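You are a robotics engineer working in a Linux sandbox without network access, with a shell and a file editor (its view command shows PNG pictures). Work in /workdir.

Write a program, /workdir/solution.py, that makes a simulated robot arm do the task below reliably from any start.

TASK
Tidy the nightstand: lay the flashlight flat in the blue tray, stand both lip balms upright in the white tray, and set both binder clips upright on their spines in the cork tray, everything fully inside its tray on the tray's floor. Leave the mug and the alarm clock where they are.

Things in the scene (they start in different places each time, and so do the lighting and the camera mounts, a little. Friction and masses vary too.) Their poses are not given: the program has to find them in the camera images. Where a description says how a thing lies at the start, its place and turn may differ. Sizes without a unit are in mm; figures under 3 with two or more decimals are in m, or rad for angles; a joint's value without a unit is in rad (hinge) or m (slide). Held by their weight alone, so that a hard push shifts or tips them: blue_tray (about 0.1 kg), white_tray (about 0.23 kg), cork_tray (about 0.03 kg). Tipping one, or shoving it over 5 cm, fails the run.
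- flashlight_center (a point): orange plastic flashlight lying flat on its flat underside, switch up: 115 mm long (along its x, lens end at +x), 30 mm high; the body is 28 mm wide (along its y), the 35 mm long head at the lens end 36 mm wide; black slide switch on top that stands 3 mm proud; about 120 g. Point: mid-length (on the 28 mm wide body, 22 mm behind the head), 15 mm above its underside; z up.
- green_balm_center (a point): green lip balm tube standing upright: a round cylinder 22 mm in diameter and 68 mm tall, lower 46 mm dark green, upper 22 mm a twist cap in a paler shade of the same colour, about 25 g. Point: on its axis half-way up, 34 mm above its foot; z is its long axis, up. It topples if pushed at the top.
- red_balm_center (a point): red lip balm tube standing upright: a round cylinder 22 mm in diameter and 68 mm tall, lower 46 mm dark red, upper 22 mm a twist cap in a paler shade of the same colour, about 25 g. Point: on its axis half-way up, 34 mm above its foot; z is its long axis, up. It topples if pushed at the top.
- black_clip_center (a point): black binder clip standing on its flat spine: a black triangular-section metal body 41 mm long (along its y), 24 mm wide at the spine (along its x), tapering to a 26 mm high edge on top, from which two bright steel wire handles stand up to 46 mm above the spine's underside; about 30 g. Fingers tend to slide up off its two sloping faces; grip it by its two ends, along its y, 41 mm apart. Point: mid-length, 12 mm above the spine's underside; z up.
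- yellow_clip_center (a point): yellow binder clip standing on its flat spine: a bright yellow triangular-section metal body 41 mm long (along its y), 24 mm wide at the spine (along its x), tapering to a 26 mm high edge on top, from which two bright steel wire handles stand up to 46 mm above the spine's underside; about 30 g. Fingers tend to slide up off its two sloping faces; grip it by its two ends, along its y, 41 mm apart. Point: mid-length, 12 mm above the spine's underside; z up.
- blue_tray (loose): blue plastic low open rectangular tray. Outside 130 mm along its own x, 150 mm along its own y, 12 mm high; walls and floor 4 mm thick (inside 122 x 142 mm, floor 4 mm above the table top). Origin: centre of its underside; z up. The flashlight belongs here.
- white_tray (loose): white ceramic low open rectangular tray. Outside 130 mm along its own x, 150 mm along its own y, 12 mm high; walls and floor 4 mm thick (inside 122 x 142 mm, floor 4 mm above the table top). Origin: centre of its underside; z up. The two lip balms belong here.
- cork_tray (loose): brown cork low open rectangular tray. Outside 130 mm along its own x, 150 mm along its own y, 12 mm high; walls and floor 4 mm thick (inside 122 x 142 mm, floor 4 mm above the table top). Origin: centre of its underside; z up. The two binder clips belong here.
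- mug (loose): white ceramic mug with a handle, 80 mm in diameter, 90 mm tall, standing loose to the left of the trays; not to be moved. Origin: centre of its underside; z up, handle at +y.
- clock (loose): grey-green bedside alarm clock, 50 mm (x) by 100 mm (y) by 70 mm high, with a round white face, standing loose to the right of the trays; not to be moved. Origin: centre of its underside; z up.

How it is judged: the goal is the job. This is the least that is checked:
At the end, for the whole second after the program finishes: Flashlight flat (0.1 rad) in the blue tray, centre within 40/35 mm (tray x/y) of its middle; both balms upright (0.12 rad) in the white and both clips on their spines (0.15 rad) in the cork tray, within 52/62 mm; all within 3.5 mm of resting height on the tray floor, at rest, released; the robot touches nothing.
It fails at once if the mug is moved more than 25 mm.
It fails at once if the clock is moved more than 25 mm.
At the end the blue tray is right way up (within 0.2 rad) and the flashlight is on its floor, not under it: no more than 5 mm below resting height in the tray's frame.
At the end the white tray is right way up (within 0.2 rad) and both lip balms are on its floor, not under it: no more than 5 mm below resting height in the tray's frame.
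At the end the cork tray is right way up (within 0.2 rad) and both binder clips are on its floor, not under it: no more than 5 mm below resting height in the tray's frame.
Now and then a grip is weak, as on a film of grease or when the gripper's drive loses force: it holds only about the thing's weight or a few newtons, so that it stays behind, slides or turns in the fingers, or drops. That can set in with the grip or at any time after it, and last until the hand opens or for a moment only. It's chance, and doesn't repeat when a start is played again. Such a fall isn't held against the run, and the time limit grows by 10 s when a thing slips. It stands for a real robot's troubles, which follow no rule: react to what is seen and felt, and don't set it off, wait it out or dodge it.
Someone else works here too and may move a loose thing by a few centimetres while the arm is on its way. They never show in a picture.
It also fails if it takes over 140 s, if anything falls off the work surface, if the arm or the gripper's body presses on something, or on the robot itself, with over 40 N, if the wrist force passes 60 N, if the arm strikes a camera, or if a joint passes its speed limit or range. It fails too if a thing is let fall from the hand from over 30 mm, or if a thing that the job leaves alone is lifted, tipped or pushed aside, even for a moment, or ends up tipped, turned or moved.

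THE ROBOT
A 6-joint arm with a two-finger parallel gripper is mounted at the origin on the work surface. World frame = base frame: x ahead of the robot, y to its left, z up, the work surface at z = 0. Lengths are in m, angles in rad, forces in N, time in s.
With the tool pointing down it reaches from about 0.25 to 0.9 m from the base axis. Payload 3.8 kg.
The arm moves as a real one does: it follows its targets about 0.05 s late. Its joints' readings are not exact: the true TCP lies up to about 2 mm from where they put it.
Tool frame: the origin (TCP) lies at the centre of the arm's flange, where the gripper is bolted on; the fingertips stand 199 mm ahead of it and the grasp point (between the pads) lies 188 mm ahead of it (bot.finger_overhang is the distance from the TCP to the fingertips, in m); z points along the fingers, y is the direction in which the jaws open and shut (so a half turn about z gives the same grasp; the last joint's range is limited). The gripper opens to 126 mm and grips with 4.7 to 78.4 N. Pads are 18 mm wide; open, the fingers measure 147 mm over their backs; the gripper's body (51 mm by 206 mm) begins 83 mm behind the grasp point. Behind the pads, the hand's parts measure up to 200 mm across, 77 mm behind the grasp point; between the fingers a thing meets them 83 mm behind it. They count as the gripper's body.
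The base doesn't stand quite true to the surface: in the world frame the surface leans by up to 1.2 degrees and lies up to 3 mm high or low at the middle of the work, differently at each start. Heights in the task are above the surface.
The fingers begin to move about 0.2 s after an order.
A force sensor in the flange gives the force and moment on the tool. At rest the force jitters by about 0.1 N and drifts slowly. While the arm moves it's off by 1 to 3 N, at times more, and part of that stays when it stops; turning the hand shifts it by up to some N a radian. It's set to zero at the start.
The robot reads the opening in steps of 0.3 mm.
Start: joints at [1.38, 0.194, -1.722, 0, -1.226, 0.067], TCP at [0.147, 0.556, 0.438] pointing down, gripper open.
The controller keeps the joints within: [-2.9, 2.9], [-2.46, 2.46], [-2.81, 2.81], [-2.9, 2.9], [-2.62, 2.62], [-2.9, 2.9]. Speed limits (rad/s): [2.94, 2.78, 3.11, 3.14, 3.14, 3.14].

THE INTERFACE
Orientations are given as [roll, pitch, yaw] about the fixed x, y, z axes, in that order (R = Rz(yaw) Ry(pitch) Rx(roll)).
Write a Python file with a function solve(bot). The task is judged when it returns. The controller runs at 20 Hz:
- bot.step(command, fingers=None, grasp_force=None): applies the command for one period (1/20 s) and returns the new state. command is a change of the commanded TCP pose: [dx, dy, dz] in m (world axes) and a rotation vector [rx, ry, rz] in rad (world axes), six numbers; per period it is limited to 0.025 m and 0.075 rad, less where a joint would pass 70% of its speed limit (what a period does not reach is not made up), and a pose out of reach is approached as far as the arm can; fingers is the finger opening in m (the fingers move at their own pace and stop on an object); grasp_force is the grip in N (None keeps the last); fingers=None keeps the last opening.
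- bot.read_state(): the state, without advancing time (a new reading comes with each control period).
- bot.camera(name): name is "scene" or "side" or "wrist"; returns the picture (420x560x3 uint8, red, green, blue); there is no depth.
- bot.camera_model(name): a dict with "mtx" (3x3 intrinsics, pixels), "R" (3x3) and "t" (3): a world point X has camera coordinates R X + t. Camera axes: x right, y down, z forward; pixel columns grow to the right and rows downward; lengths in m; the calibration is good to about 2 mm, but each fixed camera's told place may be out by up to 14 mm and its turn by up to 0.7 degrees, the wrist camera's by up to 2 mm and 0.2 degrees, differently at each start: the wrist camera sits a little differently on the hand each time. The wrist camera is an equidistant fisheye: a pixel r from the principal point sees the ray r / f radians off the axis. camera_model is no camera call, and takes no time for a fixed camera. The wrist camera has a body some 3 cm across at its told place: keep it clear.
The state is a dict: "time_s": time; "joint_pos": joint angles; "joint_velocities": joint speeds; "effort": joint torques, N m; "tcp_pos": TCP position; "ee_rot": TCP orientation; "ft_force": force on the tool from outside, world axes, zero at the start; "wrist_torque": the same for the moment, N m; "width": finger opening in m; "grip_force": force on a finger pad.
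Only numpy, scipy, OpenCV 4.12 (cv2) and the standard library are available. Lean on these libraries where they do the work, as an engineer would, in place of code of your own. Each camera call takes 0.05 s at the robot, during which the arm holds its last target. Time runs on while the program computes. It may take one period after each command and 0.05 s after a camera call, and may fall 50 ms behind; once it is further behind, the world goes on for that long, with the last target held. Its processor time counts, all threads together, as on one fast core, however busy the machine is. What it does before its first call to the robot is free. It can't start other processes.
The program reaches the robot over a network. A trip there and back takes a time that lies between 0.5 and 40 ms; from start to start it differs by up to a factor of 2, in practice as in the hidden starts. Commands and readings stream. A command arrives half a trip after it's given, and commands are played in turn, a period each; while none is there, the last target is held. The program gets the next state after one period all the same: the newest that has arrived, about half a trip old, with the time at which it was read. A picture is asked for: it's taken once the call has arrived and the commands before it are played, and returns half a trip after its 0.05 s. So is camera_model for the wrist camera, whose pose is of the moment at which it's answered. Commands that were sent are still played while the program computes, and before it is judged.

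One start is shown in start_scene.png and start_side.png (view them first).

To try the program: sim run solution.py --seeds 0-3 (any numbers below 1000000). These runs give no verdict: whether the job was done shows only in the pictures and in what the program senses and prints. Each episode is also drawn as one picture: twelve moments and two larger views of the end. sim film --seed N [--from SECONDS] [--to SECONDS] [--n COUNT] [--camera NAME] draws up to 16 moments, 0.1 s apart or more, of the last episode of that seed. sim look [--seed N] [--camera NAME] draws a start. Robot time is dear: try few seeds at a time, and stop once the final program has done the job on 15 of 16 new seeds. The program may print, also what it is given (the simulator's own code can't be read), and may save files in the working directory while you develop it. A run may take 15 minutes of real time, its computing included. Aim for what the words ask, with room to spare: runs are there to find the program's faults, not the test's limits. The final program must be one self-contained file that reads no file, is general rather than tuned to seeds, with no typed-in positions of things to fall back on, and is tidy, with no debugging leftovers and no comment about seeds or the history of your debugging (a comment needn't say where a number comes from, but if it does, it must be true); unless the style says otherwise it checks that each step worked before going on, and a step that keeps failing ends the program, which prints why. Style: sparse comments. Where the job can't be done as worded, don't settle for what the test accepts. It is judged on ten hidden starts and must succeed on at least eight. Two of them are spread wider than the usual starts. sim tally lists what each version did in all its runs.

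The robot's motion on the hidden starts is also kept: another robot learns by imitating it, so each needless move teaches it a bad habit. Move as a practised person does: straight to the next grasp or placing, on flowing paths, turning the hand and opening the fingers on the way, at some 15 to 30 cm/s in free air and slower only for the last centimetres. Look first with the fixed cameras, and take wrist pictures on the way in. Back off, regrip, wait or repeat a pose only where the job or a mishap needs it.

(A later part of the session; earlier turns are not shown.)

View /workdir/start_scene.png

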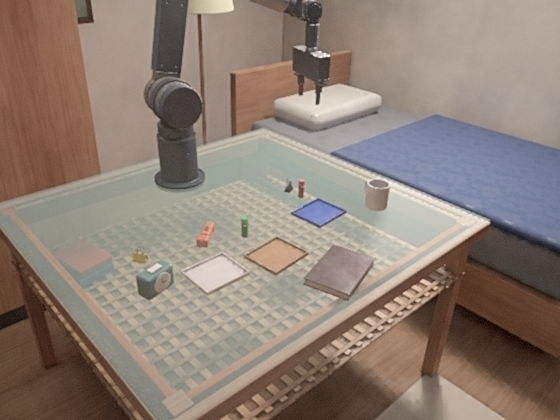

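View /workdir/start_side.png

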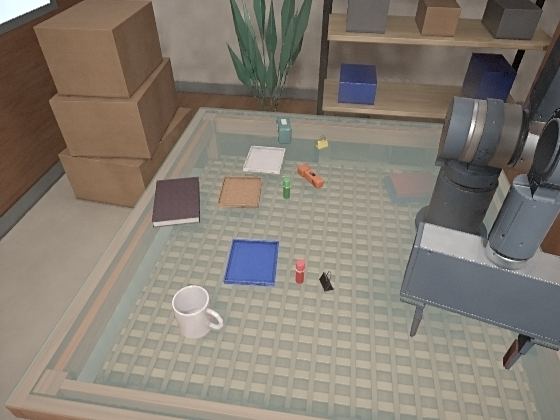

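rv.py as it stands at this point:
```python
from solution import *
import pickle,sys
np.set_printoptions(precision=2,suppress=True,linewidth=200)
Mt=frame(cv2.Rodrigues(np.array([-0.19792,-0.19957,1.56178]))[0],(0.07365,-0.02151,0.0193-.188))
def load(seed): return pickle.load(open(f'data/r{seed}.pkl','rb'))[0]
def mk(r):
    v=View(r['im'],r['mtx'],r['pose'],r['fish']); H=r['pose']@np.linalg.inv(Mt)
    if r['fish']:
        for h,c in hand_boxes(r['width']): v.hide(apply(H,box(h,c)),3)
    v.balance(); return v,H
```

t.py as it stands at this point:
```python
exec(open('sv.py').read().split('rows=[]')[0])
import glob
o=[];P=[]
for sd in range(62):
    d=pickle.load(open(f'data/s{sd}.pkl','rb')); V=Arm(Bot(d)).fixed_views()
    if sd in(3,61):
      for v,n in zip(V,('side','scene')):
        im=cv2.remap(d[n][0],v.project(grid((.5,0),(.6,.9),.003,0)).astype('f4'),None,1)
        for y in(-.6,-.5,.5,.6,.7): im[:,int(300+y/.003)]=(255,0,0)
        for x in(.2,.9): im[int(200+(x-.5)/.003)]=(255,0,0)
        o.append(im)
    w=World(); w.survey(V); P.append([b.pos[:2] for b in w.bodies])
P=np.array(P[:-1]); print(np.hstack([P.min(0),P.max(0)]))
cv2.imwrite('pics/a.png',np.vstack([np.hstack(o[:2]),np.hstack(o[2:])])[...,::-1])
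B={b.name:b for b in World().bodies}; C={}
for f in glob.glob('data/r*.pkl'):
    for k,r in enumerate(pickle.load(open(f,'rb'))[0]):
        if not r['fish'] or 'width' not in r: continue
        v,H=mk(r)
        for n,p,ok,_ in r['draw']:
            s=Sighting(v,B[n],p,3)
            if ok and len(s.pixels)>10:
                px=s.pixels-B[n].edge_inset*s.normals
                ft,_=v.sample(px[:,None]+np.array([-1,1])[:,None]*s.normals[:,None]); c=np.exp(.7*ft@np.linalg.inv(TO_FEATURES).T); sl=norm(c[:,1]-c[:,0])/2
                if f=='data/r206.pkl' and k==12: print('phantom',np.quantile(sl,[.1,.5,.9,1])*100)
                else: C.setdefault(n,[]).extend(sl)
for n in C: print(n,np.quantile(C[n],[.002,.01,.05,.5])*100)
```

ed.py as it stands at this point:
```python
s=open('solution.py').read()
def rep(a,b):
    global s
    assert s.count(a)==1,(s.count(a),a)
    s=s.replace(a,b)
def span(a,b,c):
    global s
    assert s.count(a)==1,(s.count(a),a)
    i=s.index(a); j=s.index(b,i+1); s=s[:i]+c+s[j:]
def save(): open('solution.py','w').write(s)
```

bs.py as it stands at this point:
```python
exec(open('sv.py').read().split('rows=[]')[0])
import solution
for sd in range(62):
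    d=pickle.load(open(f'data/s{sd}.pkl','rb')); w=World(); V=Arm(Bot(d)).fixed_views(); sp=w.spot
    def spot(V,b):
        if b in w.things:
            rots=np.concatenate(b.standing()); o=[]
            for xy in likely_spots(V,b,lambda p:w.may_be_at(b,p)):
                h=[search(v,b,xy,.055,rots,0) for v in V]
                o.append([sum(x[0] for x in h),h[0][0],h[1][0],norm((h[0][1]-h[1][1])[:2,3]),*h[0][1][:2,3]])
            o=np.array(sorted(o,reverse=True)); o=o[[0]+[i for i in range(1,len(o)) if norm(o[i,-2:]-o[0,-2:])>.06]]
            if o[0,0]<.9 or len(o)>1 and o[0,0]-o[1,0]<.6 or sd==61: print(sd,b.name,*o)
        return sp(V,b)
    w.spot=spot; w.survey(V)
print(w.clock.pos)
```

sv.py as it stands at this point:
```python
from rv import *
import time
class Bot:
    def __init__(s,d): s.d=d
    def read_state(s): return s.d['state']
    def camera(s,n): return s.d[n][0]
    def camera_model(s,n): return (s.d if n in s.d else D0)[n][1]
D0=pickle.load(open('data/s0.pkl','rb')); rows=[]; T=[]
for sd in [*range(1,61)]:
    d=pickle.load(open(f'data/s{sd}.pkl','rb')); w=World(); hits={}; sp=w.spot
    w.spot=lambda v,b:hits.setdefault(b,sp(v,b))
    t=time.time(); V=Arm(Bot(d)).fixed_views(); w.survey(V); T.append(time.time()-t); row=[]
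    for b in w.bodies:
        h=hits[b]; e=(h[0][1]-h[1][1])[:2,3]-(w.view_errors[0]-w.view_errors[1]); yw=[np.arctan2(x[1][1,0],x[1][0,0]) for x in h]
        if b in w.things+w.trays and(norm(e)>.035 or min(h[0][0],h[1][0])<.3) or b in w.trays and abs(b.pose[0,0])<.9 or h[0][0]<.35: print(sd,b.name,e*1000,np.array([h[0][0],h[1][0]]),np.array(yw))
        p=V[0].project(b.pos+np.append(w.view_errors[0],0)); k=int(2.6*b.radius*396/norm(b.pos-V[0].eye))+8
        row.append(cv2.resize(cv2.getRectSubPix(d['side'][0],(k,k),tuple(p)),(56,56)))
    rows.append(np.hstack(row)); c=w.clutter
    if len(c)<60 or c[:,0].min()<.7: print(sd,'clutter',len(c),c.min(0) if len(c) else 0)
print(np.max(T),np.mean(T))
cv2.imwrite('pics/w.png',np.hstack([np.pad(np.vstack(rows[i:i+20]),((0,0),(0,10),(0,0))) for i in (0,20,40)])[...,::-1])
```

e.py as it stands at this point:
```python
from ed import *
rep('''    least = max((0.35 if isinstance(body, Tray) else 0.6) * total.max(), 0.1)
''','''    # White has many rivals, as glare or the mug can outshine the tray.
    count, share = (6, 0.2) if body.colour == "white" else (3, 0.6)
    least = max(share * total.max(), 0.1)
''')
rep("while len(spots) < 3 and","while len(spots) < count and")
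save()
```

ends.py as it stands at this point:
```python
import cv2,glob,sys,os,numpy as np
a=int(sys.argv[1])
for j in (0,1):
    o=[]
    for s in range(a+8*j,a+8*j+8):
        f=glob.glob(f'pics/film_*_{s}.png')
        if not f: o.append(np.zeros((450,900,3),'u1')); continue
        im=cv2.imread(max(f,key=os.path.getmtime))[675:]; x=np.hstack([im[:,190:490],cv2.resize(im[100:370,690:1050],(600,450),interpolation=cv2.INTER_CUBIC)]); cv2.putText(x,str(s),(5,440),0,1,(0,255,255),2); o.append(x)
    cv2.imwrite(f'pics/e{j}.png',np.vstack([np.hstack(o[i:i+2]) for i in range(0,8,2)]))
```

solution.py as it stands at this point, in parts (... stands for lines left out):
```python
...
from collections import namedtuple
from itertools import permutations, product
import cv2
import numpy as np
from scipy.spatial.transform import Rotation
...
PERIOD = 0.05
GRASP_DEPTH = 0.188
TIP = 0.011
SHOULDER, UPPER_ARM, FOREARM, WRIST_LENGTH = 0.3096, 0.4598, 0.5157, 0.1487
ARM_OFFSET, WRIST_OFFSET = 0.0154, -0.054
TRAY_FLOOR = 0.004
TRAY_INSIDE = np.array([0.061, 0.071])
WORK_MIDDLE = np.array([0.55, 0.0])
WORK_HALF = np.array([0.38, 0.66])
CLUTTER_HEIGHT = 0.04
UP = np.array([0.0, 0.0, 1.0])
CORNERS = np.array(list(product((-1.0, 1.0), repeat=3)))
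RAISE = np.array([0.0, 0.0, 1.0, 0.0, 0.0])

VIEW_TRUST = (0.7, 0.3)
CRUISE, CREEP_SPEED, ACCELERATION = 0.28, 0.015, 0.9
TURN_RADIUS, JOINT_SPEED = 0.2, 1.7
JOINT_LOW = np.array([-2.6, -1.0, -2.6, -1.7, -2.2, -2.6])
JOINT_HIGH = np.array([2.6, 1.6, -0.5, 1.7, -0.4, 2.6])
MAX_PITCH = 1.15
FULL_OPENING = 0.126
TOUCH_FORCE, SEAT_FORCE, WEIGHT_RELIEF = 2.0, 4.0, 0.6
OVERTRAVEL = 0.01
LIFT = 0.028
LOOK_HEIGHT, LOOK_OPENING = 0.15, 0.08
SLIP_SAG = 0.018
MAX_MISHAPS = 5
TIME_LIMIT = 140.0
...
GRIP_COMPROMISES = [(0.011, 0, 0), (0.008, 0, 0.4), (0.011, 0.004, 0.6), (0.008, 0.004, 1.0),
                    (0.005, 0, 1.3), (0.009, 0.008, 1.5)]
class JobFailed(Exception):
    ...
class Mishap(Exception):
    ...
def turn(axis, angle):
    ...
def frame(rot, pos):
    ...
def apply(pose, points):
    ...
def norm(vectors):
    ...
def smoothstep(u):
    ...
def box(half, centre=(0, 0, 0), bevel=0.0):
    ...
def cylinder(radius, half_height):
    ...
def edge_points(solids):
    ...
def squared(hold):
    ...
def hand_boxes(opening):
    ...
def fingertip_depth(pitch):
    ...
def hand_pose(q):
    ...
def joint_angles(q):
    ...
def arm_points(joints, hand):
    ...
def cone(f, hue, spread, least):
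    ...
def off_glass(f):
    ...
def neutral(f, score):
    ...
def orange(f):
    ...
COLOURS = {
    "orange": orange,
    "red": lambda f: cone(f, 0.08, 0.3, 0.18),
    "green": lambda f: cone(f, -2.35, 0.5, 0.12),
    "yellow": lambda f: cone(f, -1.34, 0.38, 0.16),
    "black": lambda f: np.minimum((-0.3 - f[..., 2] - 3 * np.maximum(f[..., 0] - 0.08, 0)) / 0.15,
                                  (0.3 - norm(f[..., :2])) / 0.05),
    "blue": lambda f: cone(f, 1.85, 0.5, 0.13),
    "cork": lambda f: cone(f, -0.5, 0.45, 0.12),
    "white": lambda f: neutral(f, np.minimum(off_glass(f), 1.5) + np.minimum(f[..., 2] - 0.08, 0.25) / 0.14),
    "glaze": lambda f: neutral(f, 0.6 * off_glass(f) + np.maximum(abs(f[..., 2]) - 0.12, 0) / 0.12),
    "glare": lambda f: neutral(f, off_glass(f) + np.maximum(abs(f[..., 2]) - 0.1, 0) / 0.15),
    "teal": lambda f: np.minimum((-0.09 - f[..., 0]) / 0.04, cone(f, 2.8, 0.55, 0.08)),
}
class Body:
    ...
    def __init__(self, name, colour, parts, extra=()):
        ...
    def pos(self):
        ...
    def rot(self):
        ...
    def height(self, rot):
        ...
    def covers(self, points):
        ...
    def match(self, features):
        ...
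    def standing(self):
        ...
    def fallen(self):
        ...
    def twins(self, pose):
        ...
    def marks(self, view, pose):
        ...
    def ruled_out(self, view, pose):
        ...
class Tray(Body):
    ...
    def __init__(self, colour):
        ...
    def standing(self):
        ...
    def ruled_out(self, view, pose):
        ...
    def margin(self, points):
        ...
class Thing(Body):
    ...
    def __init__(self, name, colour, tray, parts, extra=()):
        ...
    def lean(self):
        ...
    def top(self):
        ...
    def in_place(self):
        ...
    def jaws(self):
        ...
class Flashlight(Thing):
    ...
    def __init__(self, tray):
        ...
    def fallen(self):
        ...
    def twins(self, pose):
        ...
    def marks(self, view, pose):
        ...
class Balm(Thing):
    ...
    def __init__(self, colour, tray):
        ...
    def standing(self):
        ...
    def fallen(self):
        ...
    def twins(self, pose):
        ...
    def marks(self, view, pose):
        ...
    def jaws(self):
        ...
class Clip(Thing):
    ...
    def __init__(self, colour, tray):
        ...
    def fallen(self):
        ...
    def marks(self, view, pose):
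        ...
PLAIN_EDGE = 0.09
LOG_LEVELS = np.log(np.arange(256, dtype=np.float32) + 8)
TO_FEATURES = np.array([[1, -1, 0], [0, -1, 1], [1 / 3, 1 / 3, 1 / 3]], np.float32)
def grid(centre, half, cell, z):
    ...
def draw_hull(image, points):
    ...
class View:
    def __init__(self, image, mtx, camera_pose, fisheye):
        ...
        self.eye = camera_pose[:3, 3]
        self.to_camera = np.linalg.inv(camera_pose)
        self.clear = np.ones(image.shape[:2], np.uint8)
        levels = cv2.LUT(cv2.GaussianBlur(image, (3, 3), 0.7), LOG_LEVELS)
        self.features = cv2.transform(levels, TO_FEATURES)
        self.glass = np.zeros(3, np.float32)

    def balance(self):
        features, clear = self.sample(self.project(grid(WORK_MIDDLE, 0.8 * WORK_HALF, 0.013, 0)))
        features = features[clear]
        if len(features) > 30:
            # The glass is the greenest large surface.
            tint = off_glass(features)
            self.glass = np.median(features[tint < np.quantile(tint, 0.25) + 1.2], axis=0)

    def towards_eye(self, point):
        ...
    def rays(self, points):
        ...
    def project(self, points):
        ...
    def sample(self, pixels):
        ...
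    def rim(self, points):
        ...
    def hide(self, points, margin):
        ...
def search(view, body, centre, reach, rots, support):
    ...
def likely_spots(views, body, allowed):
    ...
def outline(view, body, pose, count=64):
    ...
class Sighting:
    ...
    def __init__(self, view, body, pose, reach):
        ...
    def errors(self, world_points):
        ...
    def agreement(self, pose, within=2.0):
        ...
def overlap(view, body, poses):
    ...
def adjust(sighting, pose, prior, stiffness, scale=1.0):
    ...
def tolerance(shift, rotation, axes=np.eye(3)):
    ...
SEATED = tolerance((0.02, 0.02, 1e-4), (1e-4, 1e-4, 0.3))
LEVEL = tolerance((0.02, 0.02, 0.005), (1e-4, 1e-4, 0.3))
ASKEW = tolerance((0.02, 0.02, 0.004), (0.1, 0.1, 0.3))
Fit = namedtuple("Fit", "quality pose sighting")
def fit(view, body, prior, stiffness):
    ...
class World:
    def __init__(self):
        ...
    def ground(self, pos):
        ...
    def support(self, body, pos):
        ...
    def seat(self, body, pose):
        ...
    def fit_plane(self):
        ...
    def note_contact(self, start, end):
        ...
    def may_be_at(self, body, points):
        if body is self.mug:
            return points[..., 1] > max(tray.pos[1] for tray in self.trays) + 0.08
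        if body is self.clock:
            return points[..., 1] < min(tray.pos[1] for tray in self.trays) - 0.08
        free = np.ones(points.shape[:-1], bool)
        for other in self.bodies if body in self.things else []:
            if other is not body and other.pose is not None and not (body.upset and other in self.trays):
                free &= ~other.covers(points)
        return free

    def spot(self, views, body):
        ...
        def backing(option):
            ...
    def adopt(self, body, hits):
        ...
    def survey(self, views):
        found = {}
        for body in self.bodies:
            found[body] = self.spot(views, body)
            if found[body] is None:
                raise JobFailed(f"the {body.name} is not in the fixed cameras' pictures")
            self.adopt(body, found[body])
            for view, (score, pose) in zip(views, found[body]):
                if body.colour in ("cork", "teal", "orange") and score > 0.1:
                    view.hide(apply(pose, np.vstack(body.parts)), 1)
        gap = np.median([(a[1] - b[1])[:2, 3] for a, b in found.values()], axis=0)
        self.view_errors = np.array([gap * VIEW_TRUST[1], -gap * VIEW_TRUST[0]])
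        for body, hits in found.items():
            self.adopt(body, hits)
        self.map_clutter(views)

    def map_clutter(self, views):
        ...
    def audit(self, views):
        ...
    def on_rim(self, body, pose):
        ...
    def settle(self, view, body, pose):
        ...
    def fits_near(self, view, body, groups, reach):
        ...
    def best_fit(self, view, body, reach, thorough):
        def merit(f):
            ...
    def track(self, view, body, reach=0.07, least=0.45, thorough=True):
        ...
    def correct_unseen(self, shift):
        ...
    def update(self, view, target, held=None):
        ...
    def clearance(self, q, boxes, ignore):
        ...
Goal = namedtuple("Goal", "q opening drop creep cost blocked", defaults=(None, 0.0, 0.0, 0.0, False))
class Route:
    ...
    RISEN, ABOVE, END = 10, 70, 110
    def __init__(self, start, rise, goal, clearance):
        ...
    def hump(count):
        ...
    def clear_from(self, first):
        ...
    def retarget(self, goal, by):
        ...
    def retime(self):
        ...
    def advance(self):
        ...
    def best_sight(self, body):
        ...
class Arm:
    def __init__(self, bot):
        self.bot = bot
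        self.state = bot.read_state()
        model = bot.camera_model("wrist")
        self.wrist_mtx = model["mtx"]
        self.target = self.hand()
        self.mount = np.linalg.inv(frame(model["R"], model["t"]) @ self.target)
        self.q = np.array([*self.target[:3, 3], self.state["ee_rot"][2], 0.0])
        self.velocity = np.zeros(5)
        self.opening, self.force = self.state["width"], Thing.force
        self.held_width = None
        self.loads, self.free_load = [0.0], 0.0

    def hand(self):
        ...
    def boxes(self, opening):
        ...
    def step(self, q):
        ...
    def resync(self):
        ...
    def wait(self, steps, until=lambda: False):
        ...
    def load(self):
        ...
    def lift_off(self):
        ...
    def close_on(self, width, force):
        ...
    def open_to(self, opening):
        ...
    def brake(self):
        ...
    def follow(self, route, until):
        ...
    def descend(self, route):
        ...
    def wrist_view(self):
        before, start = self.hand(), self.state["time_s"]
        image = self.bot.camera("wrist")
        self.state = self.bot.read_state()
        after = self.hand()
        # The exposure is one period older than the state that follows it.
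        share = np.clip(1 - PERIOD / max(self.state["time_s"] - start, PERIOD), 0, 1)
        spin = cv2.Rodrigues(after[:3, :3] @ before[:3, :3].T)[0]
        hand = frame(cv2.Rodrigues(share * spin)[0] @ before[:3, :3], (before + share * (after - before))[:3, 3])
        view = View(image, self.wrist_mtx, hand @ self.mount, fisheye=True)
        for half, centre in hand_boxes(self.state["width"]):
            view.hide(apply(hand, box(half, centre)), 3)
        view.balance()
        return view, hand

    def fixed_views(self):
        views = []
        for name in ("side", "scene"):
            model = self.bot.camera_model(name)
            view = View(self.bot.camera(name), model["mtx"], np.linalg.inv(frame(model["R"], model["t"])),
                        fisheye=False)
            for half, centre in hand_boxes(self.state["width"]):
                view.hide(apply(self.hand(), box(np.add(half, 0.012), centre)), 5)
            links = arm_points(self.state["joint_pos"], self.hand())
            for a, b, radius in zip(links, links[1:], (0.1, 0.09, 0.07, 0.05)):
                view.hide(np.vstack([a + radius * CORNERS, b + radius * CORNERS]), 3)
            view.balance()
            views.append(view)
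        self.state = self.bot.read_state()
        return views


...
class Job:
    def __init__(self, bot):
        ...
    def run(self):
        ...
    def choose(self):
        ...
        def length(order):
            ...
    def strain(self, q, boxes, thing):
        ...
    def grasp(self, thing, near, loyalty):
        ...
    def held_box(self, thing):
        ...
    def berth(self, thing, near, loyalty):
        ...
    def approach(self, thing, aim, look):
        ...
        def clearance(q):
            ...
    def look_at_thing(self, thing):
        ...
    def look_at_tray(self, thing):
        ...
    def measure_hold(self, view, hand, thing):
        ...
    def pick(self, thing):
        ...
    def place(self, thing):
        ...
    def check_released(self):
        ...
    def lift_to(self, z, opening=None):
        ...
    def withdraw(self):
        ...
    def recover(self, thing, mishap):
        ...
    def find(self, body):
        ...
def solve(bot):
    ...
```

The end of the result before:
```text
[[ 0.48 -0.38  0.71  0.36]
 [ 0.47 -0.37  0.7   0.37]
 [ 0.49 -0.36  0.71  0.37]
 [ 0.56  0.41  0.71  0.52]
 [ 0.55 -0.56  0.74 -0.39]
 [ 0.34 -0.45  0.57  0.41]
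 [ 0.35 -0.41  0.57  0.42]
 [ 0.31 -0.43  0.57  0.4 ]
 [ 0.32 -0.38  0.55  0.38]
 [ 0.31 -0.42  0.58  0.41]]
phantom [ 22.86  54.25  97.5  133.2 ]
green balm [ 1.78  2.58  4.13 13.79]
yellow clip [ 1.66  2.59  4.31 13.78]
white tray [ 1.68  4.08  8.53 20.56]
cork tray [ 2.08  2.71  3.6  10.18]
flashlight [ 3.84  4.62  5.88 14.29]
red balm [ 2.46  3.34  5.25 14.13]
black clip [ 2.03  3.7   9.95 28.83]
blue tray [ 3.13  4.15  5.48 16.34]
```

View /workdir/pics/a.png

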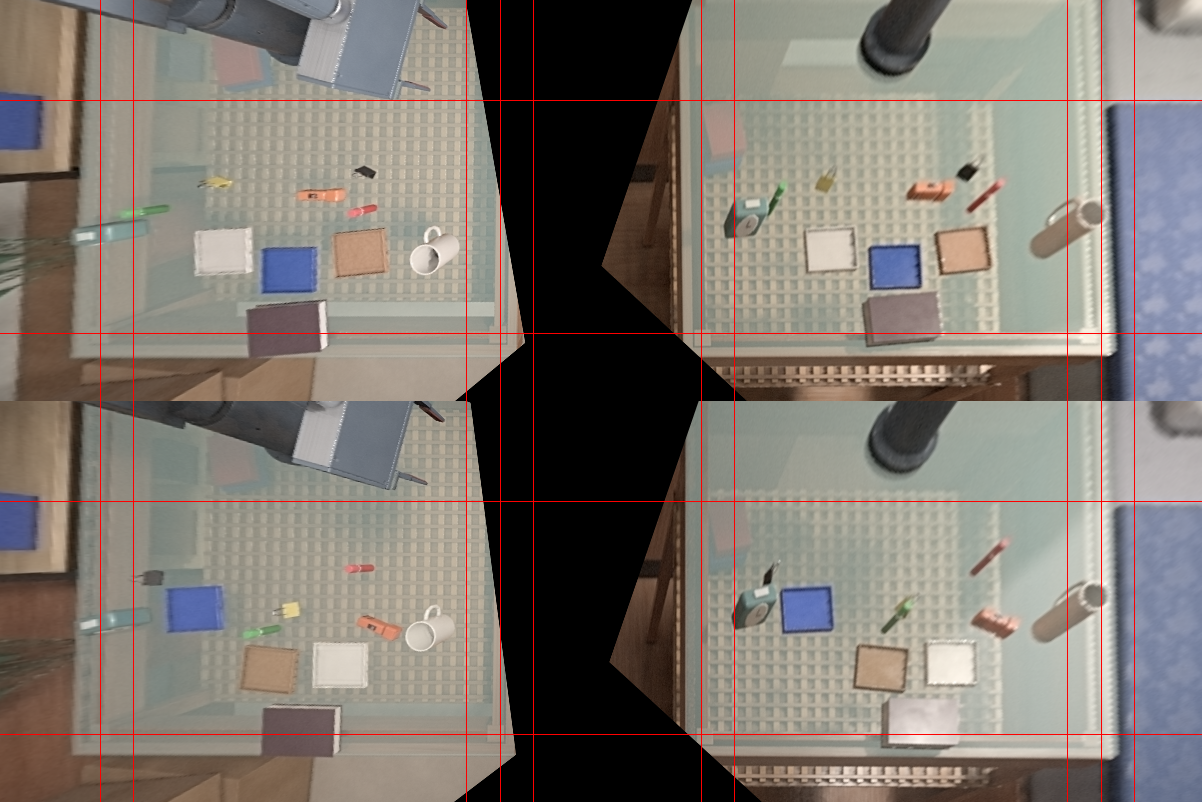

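```bash
cd /workdir && export OPENBLAS_NUM_THREADS=1; cat > t.py <<'E'
from rv import *
V=load(206); b=World().things[-1]; o=[]
for k in (11,12,13,16):
    r=V[k]; v,H=mk(r); p=r['draw'][-1][1]; s=Sighting(v,b,p,3); print(k,v.glass,len(s.pixels),s.agreement(p),overlap(v,b,[p]))
    c=v.project(p[:3,3]); o.append(np.vstack([cv2.getRectSubPix(x,(110,110),tuple(c)) for x in (r['im'],np.dstack(3*[(127+127*b.match(v.features-v.glass)).astype('u1')]))]))
    if k==12:
        ft,_=v.sample(s.pixels[:,None]+np.array([-1,1])[:,None]*s.normals[:,None]); print(ft[:5])
cv2.imwrite('pics/a.png',cv2.resize(np.hstack(o),None,fx=3,fy=3,interpolation=0)[...,::-1])
E
python3 t.py
```

View /workdir/pics/a.png

```text
11 [-0.   -0.09  5.18] 0 0.0 [0.]
12 [0. 0. 0.] 64 0.6328125 [0.]
[[[ 0.25 -0.2   4.66]
  [ 0.25 -0.2   4.64]]

 [[ 0.25 -0.2   4.67]
  [ 0.26 -0.21  4.64]]

 [[ 0.24 -0.2   4.69]
  [ 0.25 -0.2   4.66]]

 [[ 0.25 -0.21  4.65]
  [ 0.23 -0.21  4.69]]

 [[ 0.23 -0.2   4.7 ]
  [ 0.24 -0.21  4.65]]]
13 [-0.   -0.08  5.26] 0 0.0 [0.]
16 [ 0.   -0.09  4.98] 63 0.82421875 [0.85]
```

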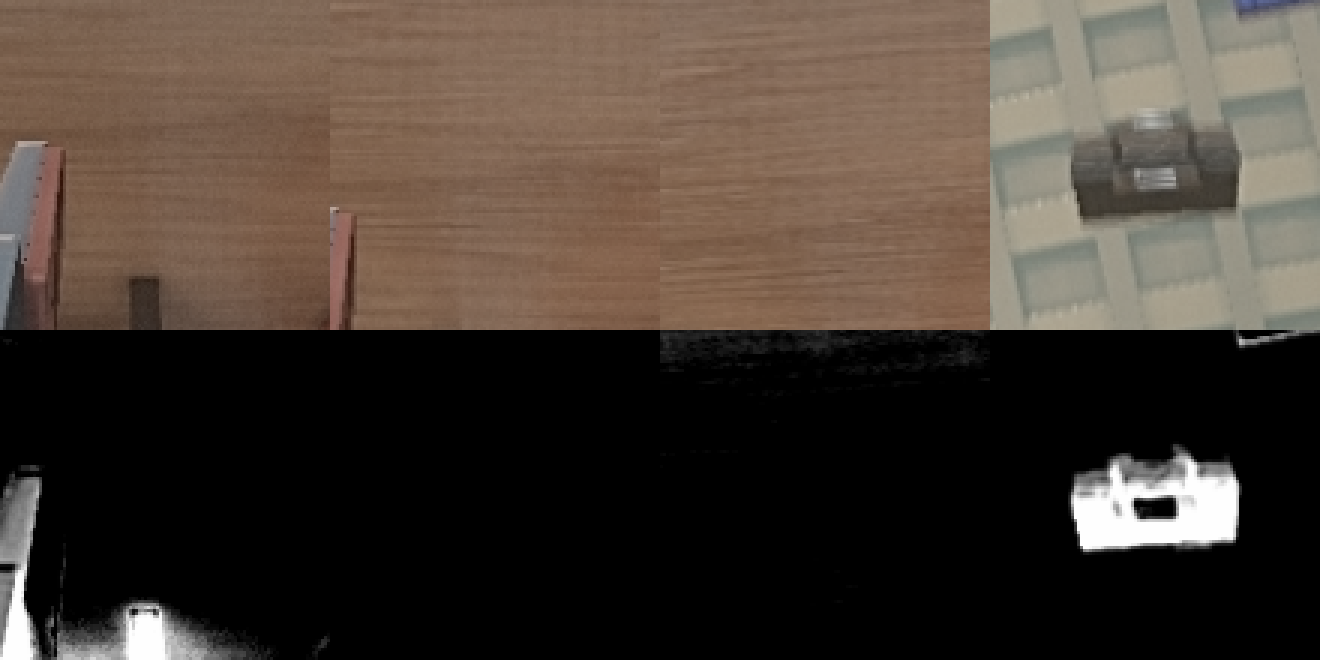

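```bash
cd /workdir && export OPENBLAS_NUM_THREADS=1 && cat > e.py <<'E'
from ed import *
rep('''    def balance(self):
''','''    def balance(self, last):
        """Take the glass top as the colour reference, or the last one if too little is in view."""
        self.glass = last
''')
rep('''np.quantile(tint, 0.25) + 1.2], axis=0)
''','''np.quantile(tint, 0.25) + 1.2], axis=0)
        return self.glass
''')
rep('''        view.balance()
        return view, hand''','''        self.glass = view.balance(self.glass)
        return view, hand''')
rep('''            view.balance()
''','''            self.glass = view.balance(self.glass)
''')
rep('''        self.held_width = None
        self.loads,''','''        self.held_width = None
        self.glass = np.zeros(3, np.float32)
        self.loads,''')
rep('''        free = np.ones(points.shape[:-1], bool)
''','''        free = abs(points[..., 1]) < WORK_HALF[1] - EDGE_BAND
''')
rep('''CLUTTER_HEIGHT = 0.04
''','''EDGE_BAND = 0.1  # where the table's frame and the room behind it mimic things
CLUTTER_HEIGHT = 0.04
''')
rep("else (3, 0.6)","else (4, 0.6)")
save()
E
python3 e.py; sed -i 's/v.balance()/v.balance(np.float32([0,-.09,5.1]))/' rv.py; python3 bs.py; sed -i 's/range(1,61)/range(2,62)/' sv.py; python3 sv.py | tail -1
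```

View /workdir/pics/w.png

```text
0 black clip [ 0.84  0.83  0.01  0.06  0.34 -0.23]
1 black clip [0.76 0.76 0.   0.02 0.49 0.38]
2 black clip [0.73 0.67 0.06 0.06 0.54 0.04] [ 0.61  0.61  0.    0.05  0.44 -0.6 ] [ 0.36  0.36  0.    0.07  0.36 -0.59] [ 0.33  0.33  0.    0.06  0.25 -0.59]
3 black clip [0.82 0.79 0.04 0.06 0.42 0.2 ] [ 0.31  0.31  0.    0.04  0.83 -0.12]
5 black clip [ 0.82  0.82  0.    0.07  0.36 -0.38] [0.55 0.55 0.   0.01 0.62 0.48]
6 red balm [ 0.87  0.82  0.05  0.03  0.49 -0.04]
6 black clip [0.86 0.86 0.   0.03 0.5  0.18] [0.59 0.51 0.08 0.08 0.62 0.47]
7 black clip [0.8  0.8  0.   0.01 0.4  0.23]
8 black clip [0.8  0.8  0.   0.01 0.43 0.01]
9 black clip [0.8  0.8  0.   0.01 0.43 0.1 ] [ 0.6   0.6   0.    0.05  0.43 -0.6 ] [ 0.35  0.35  0.    0.07  0.36 -0.6 ]
10 black clip [ 0.75  0.75  0.    0.06  0.37 -0.23] [ 0.43  0.43  0.    0.08  0.43 -0.61] [ 0.34  0.34  0.    0.02  0.63 -0.6 ] [ 0.32  0.32  0.    0.05  0.8  -0.04]
11 black clip [0.69 0.69 0.   0.   0.43 0.28]
12 black clip [0.84 0.84 0.   0.03 0.54 0.11]
13 black clip [0.83 0.83 0.   0.   0.39 0.25]
14 black clip [ 0.83  0.83  0.    0.05  0.58 -0.43]
15 black clip [ 0.82  0.75  0.07  0.06  0.53 -0.08]
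16 black clip [0.86 0.86 0.   0.01 0.44 0.09]
17 black clip [0.86 0.86 0.   0.02 0.43 0.  ]
18 black clip [ 0.66  0.66  0.    0.01  0.49 -0.08] [0.59 0.59 0.   0.06 0.57 0.46] [ 0.45  0.45  0.    0.07  0.42 -0.61]
19 black clip [0.79 0.79 0.   0.05 0.45 0.14] [ 0.31  0.31  0.    0.07  0.78 -0.1 ] [ 0.24  0.24  0.    0.06  0.9  -0.11]
20 black clip [ 0.41  0.41  0.    0.04  0.5  -0.1 ] [ 0.28  0.28  0.    0.05  0.76 -0.09] [ 0.27  0.27  0.    0.06  0.76 -0.09] [ 0.19  0.19  0.    0.07  0.87 -0.11]
21 black clip [ 0.8   0.8   0.    0.06  0.49 -0.39]
22 red balm [ 0.9   0.83  0.07  0.03  0.49 -0.08]
22 black clip [0.81 0.75 0.06 0.07 0.44 0.26] [0.29 0.29 0.   0.02 0.77 0.  ]
23 black clip [0.82 0.82 0.   0.06 0.44 0.27]
24 black clip [ 0.77  0.77  0.    0.01  0.52 -0.35] [ 0.33  0.33  0.    0.04  0.82 -0.1 ]
25 black clip [ 0.75  0.75  0.    0.06  0.45 -0.06] [0.56 0.52 0.03 0.09 0.63 0.49]
26 black clip [0.81 0.81 0.   0.05 0.54 0.14]
27 black clip [0.8  0.8  0.   0.01 0.53 0.41]
28 black clip [0.86 0.8  0.06 0.07 0.48 0.11]
29 black clip [ 0.76  0.76  0.    0.05  0.43 -0.08]
30 black clip [ 0.81  0.81  0.    0.04  0.47 -0.07]
31 green balm [ 0.85  0.41  0.44  0.02  0.44 -0.24]
31 black clip [ 0.67  0.67  0.    0.06  0.43 -0.09] [0.39 0.39 0.   0.01 0.67 0.44]
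32 black clip [ 0.83  0.83  0.    0.05  0.38 -0.4 ]
33 black clip [0.58 0.58 0.   0.02 0.56 0.37] [ 0.31  0.31  0.    0.06  0.8  -0.06]
34 black clip [ 0.81  0.81  0.    0.03  0.31 -0.32]
35 red balm [ 0.69  0.22  0.47  0.09  0.53 -0.24]
35 black clip [ 0.78  0.78  0.    0.05  0.45 -0.02] [0.43 0.43 0.   0.02 0.66 0.45]
36 black clip [0.86 0.86 0.   0.04 0.49 0.08]
37 red balm [ 0.86  0.83  0.03  0.06  0.44 -0.08]
37 black clip [0.86 0.86 0.   0.05 0.35 0.25]
38 black clip [0.55 0.55 0.   0.08 0.66 0.44] [ 0.46  0.46  0.    0.03  0.41 -0.1 ]
39 red balm [0.85 0.62 0.23 0.02 0.56 0.24]
39 black clip [ 0.73  0.73  0.    0.04  0.52 -0.19]
40 black clip [ 0.76  0.76  0.    0.05  0.44 -0.4 ]
41 black clip [0.8  0.8  0.   0.02 0.45 0.18] [ 0.3   0.3   0.    0.03  0.83 -0.07] [0.28 0.28 0.   0.06 0.79 0.09] [ 0.28  0.28  0.    0.04  0.81 -0.  ]
42 black clip [0.82 0.82 0.   0.01 0.43 0.11] [ 0.33  0.33  0.    0.09  0.81 -0.04]
43 black clip [ 0.85  0.77  0.08  0.05  0.45 -0.08]
44 green balm [0.89 0.54 0.35 0.   0.42 0.12]
44 black clip [ 0.76  0.67  0.09  0.08  0.46 -0.04] [ 0.4   0.4   0.    0.02  0.82 -0.14] [ 0.4   0.4   0.    0.01  0.82 -0.14]
45 green balm [ 0.86  0.38  0.48  0.06  0.45 -0.16] [ 0.47  0.    0.47  0.06  0.4  -0.13]
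45 black clip [ 0.89  0.82  0.07  0.05  0.38 -0.41] [0.57 0.57 0.   0.06 0.64 0.43] [ 0.32  0.32  0.    0.05  0.83 -0.18]
46 black clip [0.74 0.73 0.01 0.07 0.45 0.36] [0.35 0.35 0.   0.06 0.73 0.46]
47 black clip [ 0.78  0.78  0.    0.05  0.34 -0.38]
48 red balm [ 0.84  0.72  0.12  0.02  0.49 -0.02]
48 black clip [ 0.82  0.82  0.    0.04  0.58 -0.15]
49 black clip [ 0.4   0.4   0.    0.06  0.42 -0.6 ] [ 0.35  0.35  0.    0.07  0.6  -0.61] [ 0.28  0.28  0.    0.03  0.25 -0.59] [ 0.26  0.26  0.    0.05  0.31 -0.59]
50 green balm [ 0.89  0.58  0.31  0.01  0.44 -0.  ]
50 red balm [ 0.71  0.59  0.13  0.04  0.37 -0.21]
50 black clip [0.8  0.8  0.   0.05 0.42 0.41] [ 0.35  0.35  0.    0.05  0.75 -0.09] [ 0.24  0.24  0.    0.05  0.87 -0.08]
51 black clip [0.78 0.78 0.   0.01 0.54 0.12] [0.55 0.49 0.06 0.07 0.61 0.46]
52 green balm [ 0.89  0.53  0.37  0.02  0.46 -0.01]
52 black clip [0.82 0.82 0.   0.01 0.5  0.21] [ 0.28  0.28  0.    0.06  0.82 -0.07]
53 black clip [0.91 0.83 0.08 0.07 0.5  0.06] [ 0.4   0.4   0.    0.04  0.75 -0.14]
54 black clip [ 0.68  0.68  0.    0.05  0.51 -0.13] [ 0.44  0.39  0.06  0.08  0.93 -0.55] [ 0.35  0.35  0.    0.05  0.76 -0.04]
55 black clip [ 0.82  0.82  0.    0.03  0.44 -0.15]
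56 black clip [0.74 0.74 0.   0.02 0.41 0.32] [ 0.33  0.33  0.    0.03  0.8  -0.01]
57 black clip [0.76 0.76 0.   0.06 0.38 0.21] [ 0.39  0.39  0.    0.06  0.81 -0.19] [ 0.22  0.22  0.    0.09  0.94 -0.21]
58 black clip [ 0.54  0.54  0.    0.05  0.45 -0.15] [0.52 0.52 0.   0.09 0.66 0.44] [ 0.5   0.5   0.    0.04  0.43 -0.61] [ 0.32  0.32  0.    0.06  0.31 -0.6 ]
59 green balm [ 0.74  0.48  0.26  0.04  0.49 -0.06]
59 red balm [ 0.68  0.67  0.01  0.01  0.35 -0.26]
59 black clip [ 0.84  0.84  0.    0.08  0.41 -0.18] [0.55 0.55 0.   0.04 0.61 0.45] [ 0.36  0.36  0.    0.07  0.75 -0.14] [ 0.28  0.28  0.    0.01  0.87 -0.11]
60 flashlight [0.87 0.65 0.21 0.04 0.48 0.23]
60 black clip [ 0.83  0.83  0.    0.06  0.37 -0.36]
61 flashlight [1.14 0.66 0.48 0.01 0.57 0.25]
61 green balm [ 0.8   0.61  0.19  0.03  0.58 -0.07]
61 red balm [0.98 0.8  0.18 0.01 0.4  0.21]
61 yellow clip [ 1.08  0.62  0.45  0.01  0.52 -0.02]
61 black clip [ 0.75  0.75  0.    0.03  0.43 -0.42]
[ 0.55 -0.46  0.04]
0.6080374717712402 0.456632399559021
```

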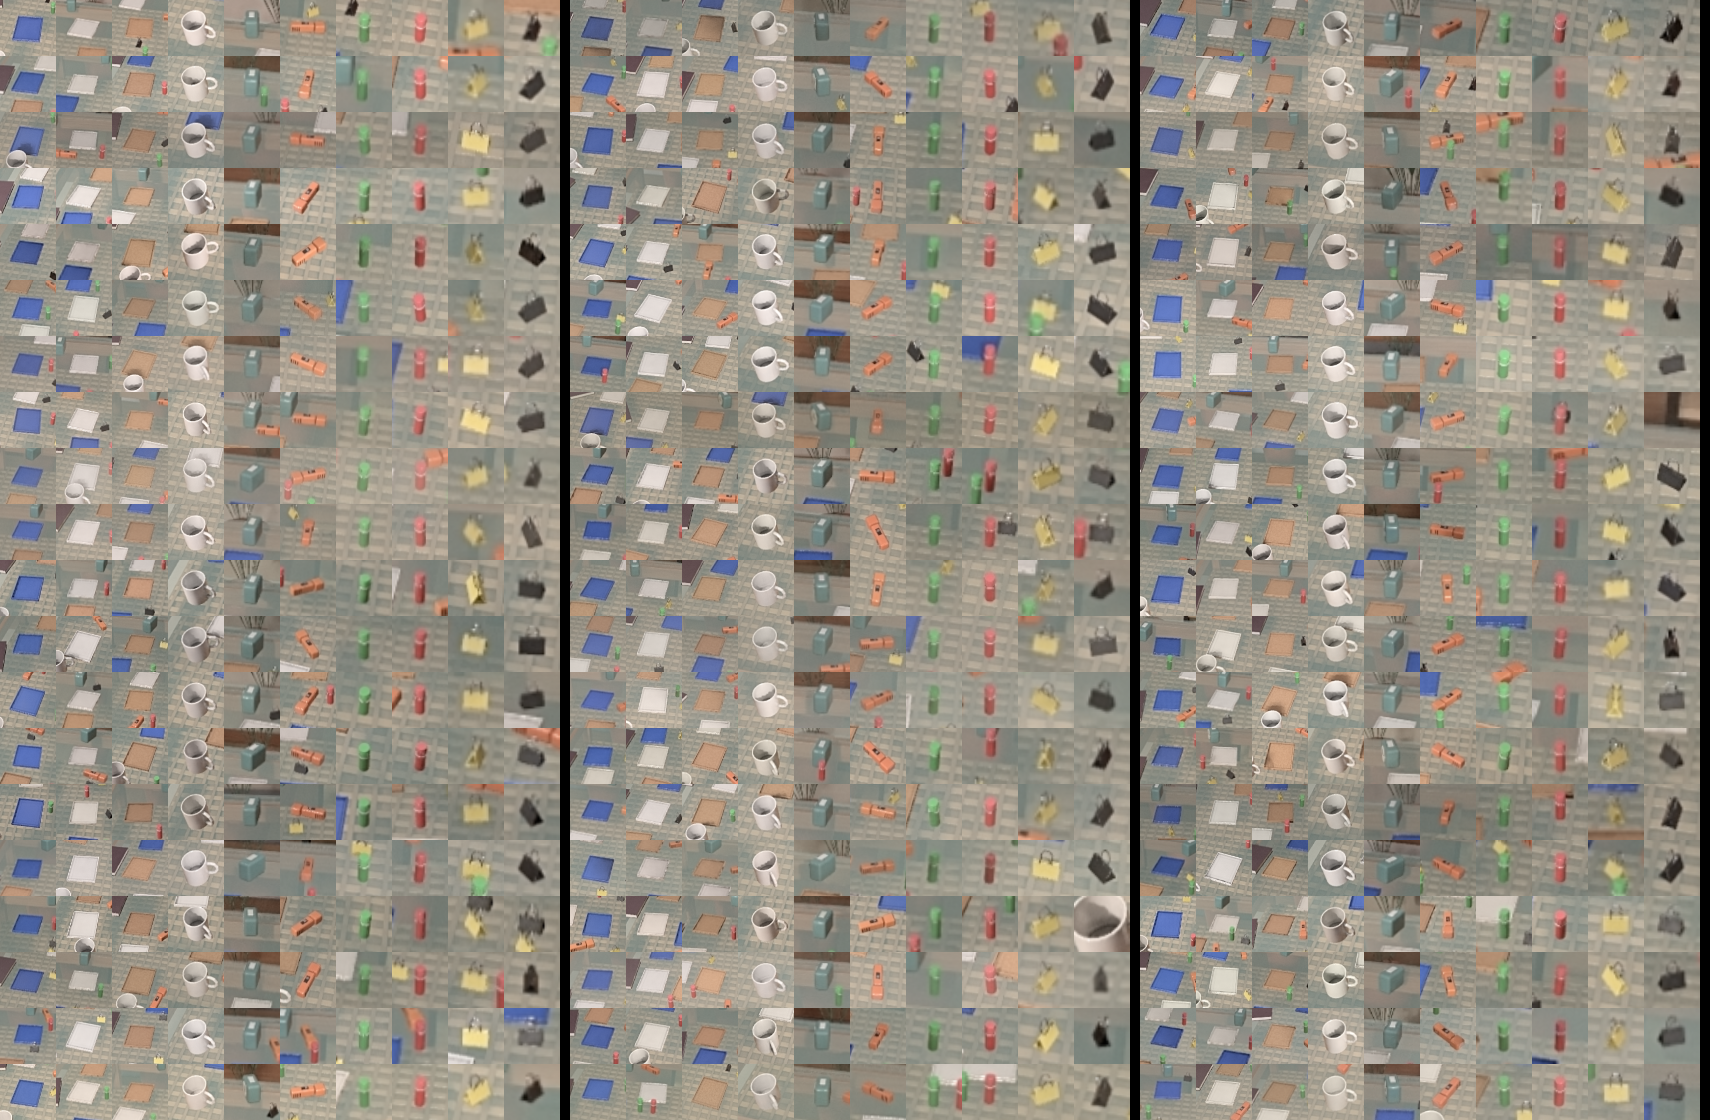

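```bash
cd /workdir && export OPENBLAS_NUM_THREADS=1 && cat > e.py <<'E'
from ed import *
rep('''        self.glass = last
''','')
rep('''np.quantile(tint, 0.25) + 1.2], axis=0)
''','''np.quantile(tint, 0.25) + 1.2], axis=0)
        else:
            self.glass = last
''')
rep('("cork", "teal", "orange")','("cork", "glaze", "teal", "orange")')
save()
E
python3 e.py; python3 bs.py;  python3 sv.py
```

View /workdir/pics/w.png

```text
14 black clip [ 0.96  0.82  0.13  0.06  0.58 -0.43] [0.66 0.08 0.58 0.05 0.39 0.35] [ 0.59  0.31  0.28  0.01  0.78 -0.06]
20 flashlight [ 0.63  0.52  0.12  0.03  0.48 -0.42]
20 black clip [ 1.26  0.41  0.86  0.    0.5  -0.1 ] [ 0.72  0.28  0.44  0.01  0.76 -0.09] [ 0.69  0.28  0.41  0.01  0.76 -0.09] [ 0.48  0.19  0.29  0.05  0.87 -0.11]
31 flashlight [0.85 0.65 0.21 0.04 0.48 0.38]
37 black clip [1.36 0.84 0.52 0.04 0.35 0.25] [ 1.    0.38  0.62  0.04  0.39 -0.25] [ 0.69  0.32  0.36  0.04  0.98 -0.09] [ 0.62  0.28  0.35  0.03  0.82 -0.13]
45 flashlight [0.85 0.59 0.26 0.04 0.57 0.1 ]
49 black clip [ 0.96  0.14  0.82  0.03  0.37 -0.28] [ 0.64  0.31  0.33  0.02  0.76 -0.07] [ 0.53  0.24  0.29  0.08  0.77 -0.08] [ 0.47  0.35  0.13  0.07  0.6  -0.61]
60 flashlight [0.81 0.65 0.15 0.04 0.48 0.23]
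61 flashlight [0.94 0.66 0.28 0.01 0.57 0.25]
61 green balm [ 1.08  0.61  0.47  0.02  0.58 -0.07]
61 red balm [1.4  0.8  0.59 0.01 0.4  0.21]
61 yellow clip [ 0.84  0.63  0.21  0.01  0.52 -0.02]
61 black clip [ 0.83  0.75  0.08  0.04  0.43 -0.42] [ 0.73  0.12  0.62  0.04  0.58 -0.08] [ 0.55  0.28  0.27  0.02  0.83 -0.08] [ 0.46  0.16  0.31  0.02  0.91 -0.08]
[ 0.55 -0.46  0.04]
6 blue tray [0.  7.5] [0.79 0.1 ] [0. 0.]
6 flashlight [ 8.  -0.5] [0.7  0.21] [0.79 1.31]
13 white tray [  2. -11.] [0.71 0.77] [-0.17  1.57]
14 black clip [17. -6.] [0.82 0.13] [2.09 0.26]
20 flashlight [ 15. -26.] [0.52 0.12] [1.83 1.83]
22 green balm [  9.  -14.5] [0.81 0.18] [0. 0.]
31 flashlight [ 17.5 -16.5] [0.65 0.21] [2.36 2.36]
34 green balm [-1.   2.5] [0.78 0.26] [0. 0.]
34 yellow clip [19.  -7.5] [0.79 0.13] [1.05 0.79]
34 clutter 0 0
35 clock [ 9.  12.5] [0.34 0.24] [0.   0.52]
35 red balm [-7.  52.5] [0.26 0.82] [0. 0.]
37 yellow clip [-12.5  21.5] [0.77 0.28] [1.57 0.79]
37 clutter 0 0
40 clutter 0 0
41 flashlight [ 18. -34.] [0.72 0.59] [2.62 2.62]
45 flashlight [ 1.  -1.5] [0.59 0.26] [2.09 2.09]
45 yellow clip [ -1.  -11.5] [0.79 0.13] [0.79 0.79]
45 clutter 0 0
49 black clip [-32.5  21.5] [0.14 0.82] [0.26 1.31]
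51 clutter 0 0
59 flashlight [-23.5  48.5] [0.67 0.23] [1.83 2.36]
59 yellow clip [-4.5 20.5] [0.79 0.21] [0.79 0.52]
59 clutter 174 [ 0.7  -0.15  0.04]
60 white tray [  0. -56.] [0.54 0.  ] [0.   0.87]
60 flashlight [-9. 15.] [0.65 0.15] [2.62 2.36]
60 clutter 0 0
61 flashlight [-0.5 -2. ] [0.66 0.28] [1.31 1.31]
61 yellow clip [-8.5  9. ] [0.63 0.21] [1.57 1.05]
61 black clip [  7.5 -29. ] [0.75 0.08] [1.31 2.36]
0.6161646842956543 0.43377784490585325
```

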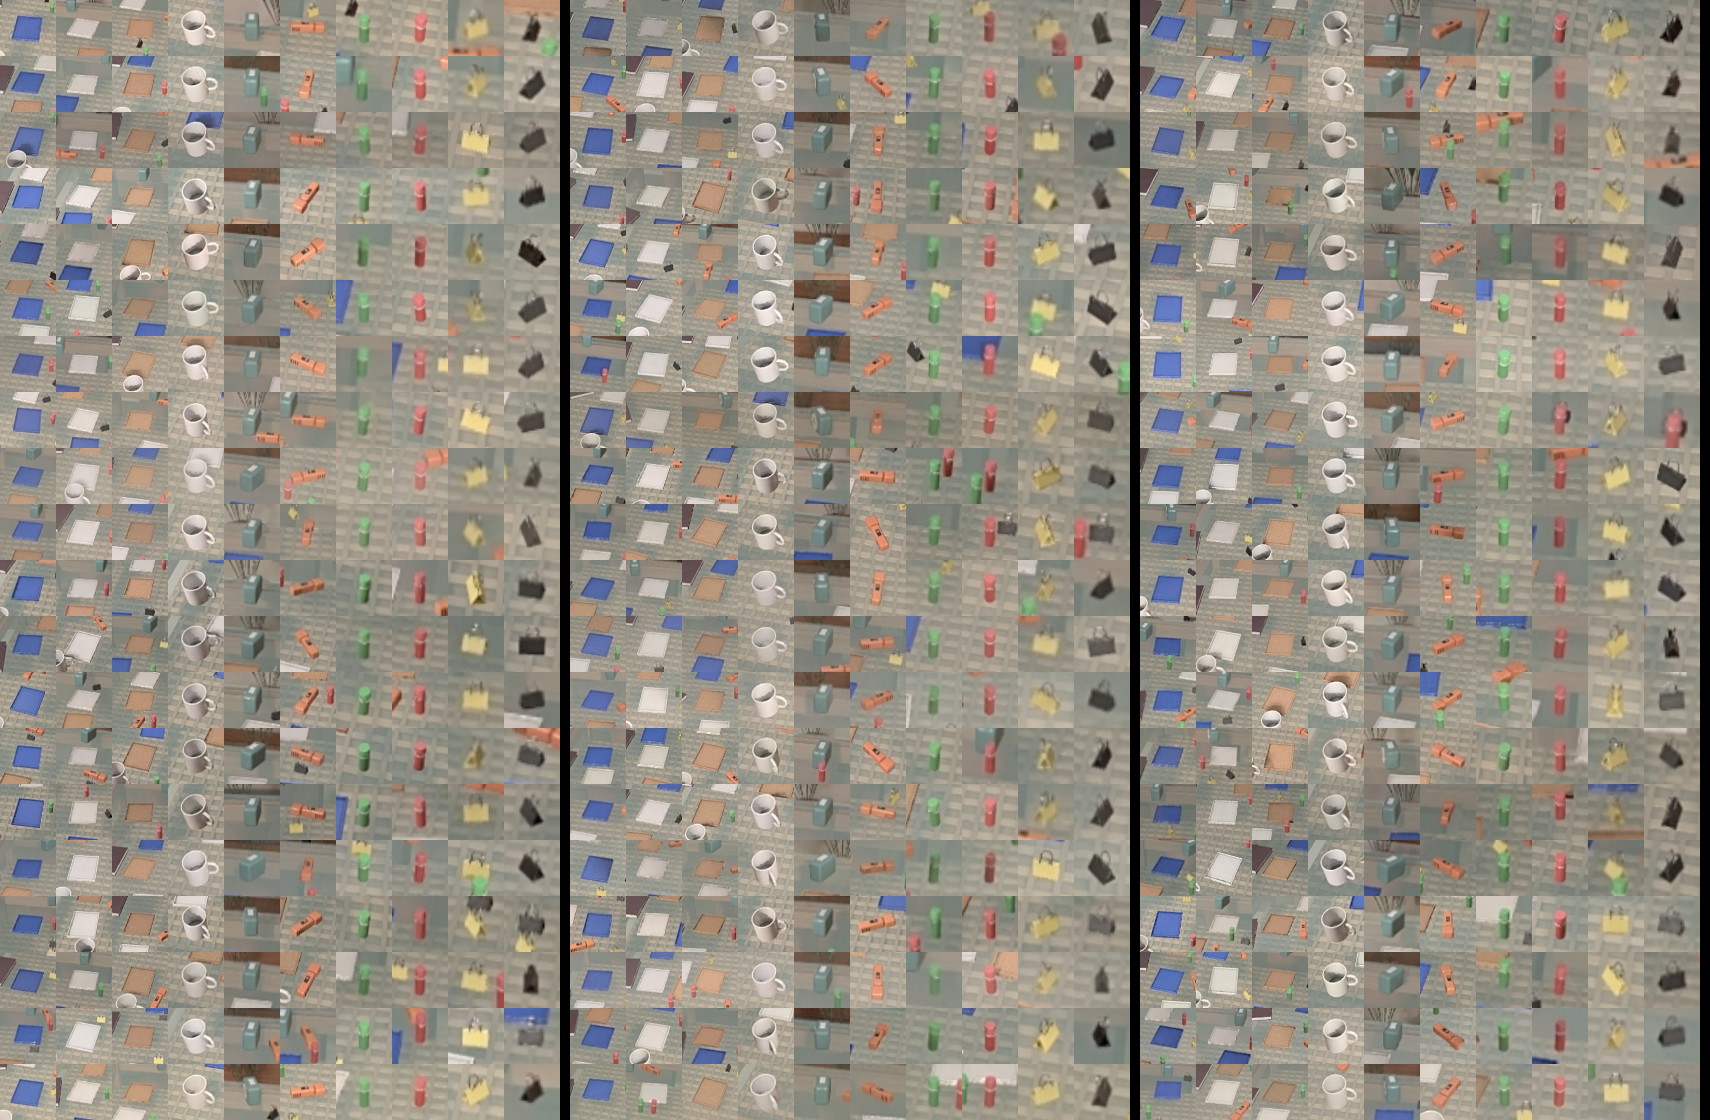

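```bash
cd /workdir && export OPENBLAS_NUM_THREADS=1 && sed -i 's/("cork", "glaze", "teal", "orange")/("cork", "glaze", "teal", "orange", "green")/' solution.py && python3 bs.py; cp solution.py data/v2.py
cat > ends.py <<'E'
import cv2,glob,sys,os,numpy as np
a=int(sys.argv[1])
for j in range(4):
    o=[]
    for s in range(a+4*j,a+4*j+4):
        f=glob.glob(f'pics/film_*_{s}.png')
        if not f: continue
        full=cv2.imread(max(f,key=os.path.getmtime)); im=full[675:]
        x=np.hstack([im[:,190:490],cv2.resize(im[100:370,690:1050],(600,450),interpolation=cv2.INTER_CUBIC),cv2.resize(full[500:650,940:1140],(600,450),interpolation=cv2.INTER_CUBIC)]); cv2.putText(x,str(s),(5,440),0,1,(0,255,255),2); o.append(x)
    if o: cv2.imwrite(f'pics/e{j}.png',np.vstack(o))
E
```

```text
14 black clip [ 0.96  0.82  0.13  0.06  0.58 -0.43] [ 0.59  0.31  0.28  0.01  0.78 -0.06]
20 flashlight [ 0.63  0.52  0.12  0.03  0.48 -0.42]
20 black clip [ 1.26  0.41  0.86  0.    0.5  -0.1 ] [ 0.72  0.28  0.44  0.01  0.76 -0.09] [ 0.69  0.28  0.41  0.01  0.76 -0.09] [ 0.48  0.19  0.29  0.05  0.87 -0.11]
31 flashlight [0.85 0.65 0.21 0.04 0.48 0.38]
45 flashlight [0.85 0.59 0.26 0.04 0.57 0.1 ]
49 black clip [ 0.96  0.14  0.82  0.03  0.37 -0.28] [ 0.64  0.31  0.33  0.02  0.76 -0.07] [ 0.53  0.24  0.29  0.08  0.77 -0.08] [ 0.47  0.35  0.13  0.07  0.6  -0.61]
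60 flashlight [0.81 0.65 0.15 0.04 0.48 0.23]
61 flashlight [0.94 0.66 0.28 0.01 0.57 0.25]
61 green balm [ 1.08  0.61  0.47  0.02  0.58 -0.07]
61 red balm [1.4  0.8  0.59 0.01 0.4  0.21]
61 yellow clip [ 0.81  0.63  0.18  0.02  0.52 -0.02]
61 black clip [ 0.83  0.75  0.08  0.04  0.43 -0.42] [ 0.55  0.28  0.27  0.02  0.83 -0.08] [ 0.46  0.16  0.31  0.02  0.91 -0.08] [ 0.42  0.08  0.34  0.05  0.53 -0.54]
[ 0.55 -0.46  0.04]
```

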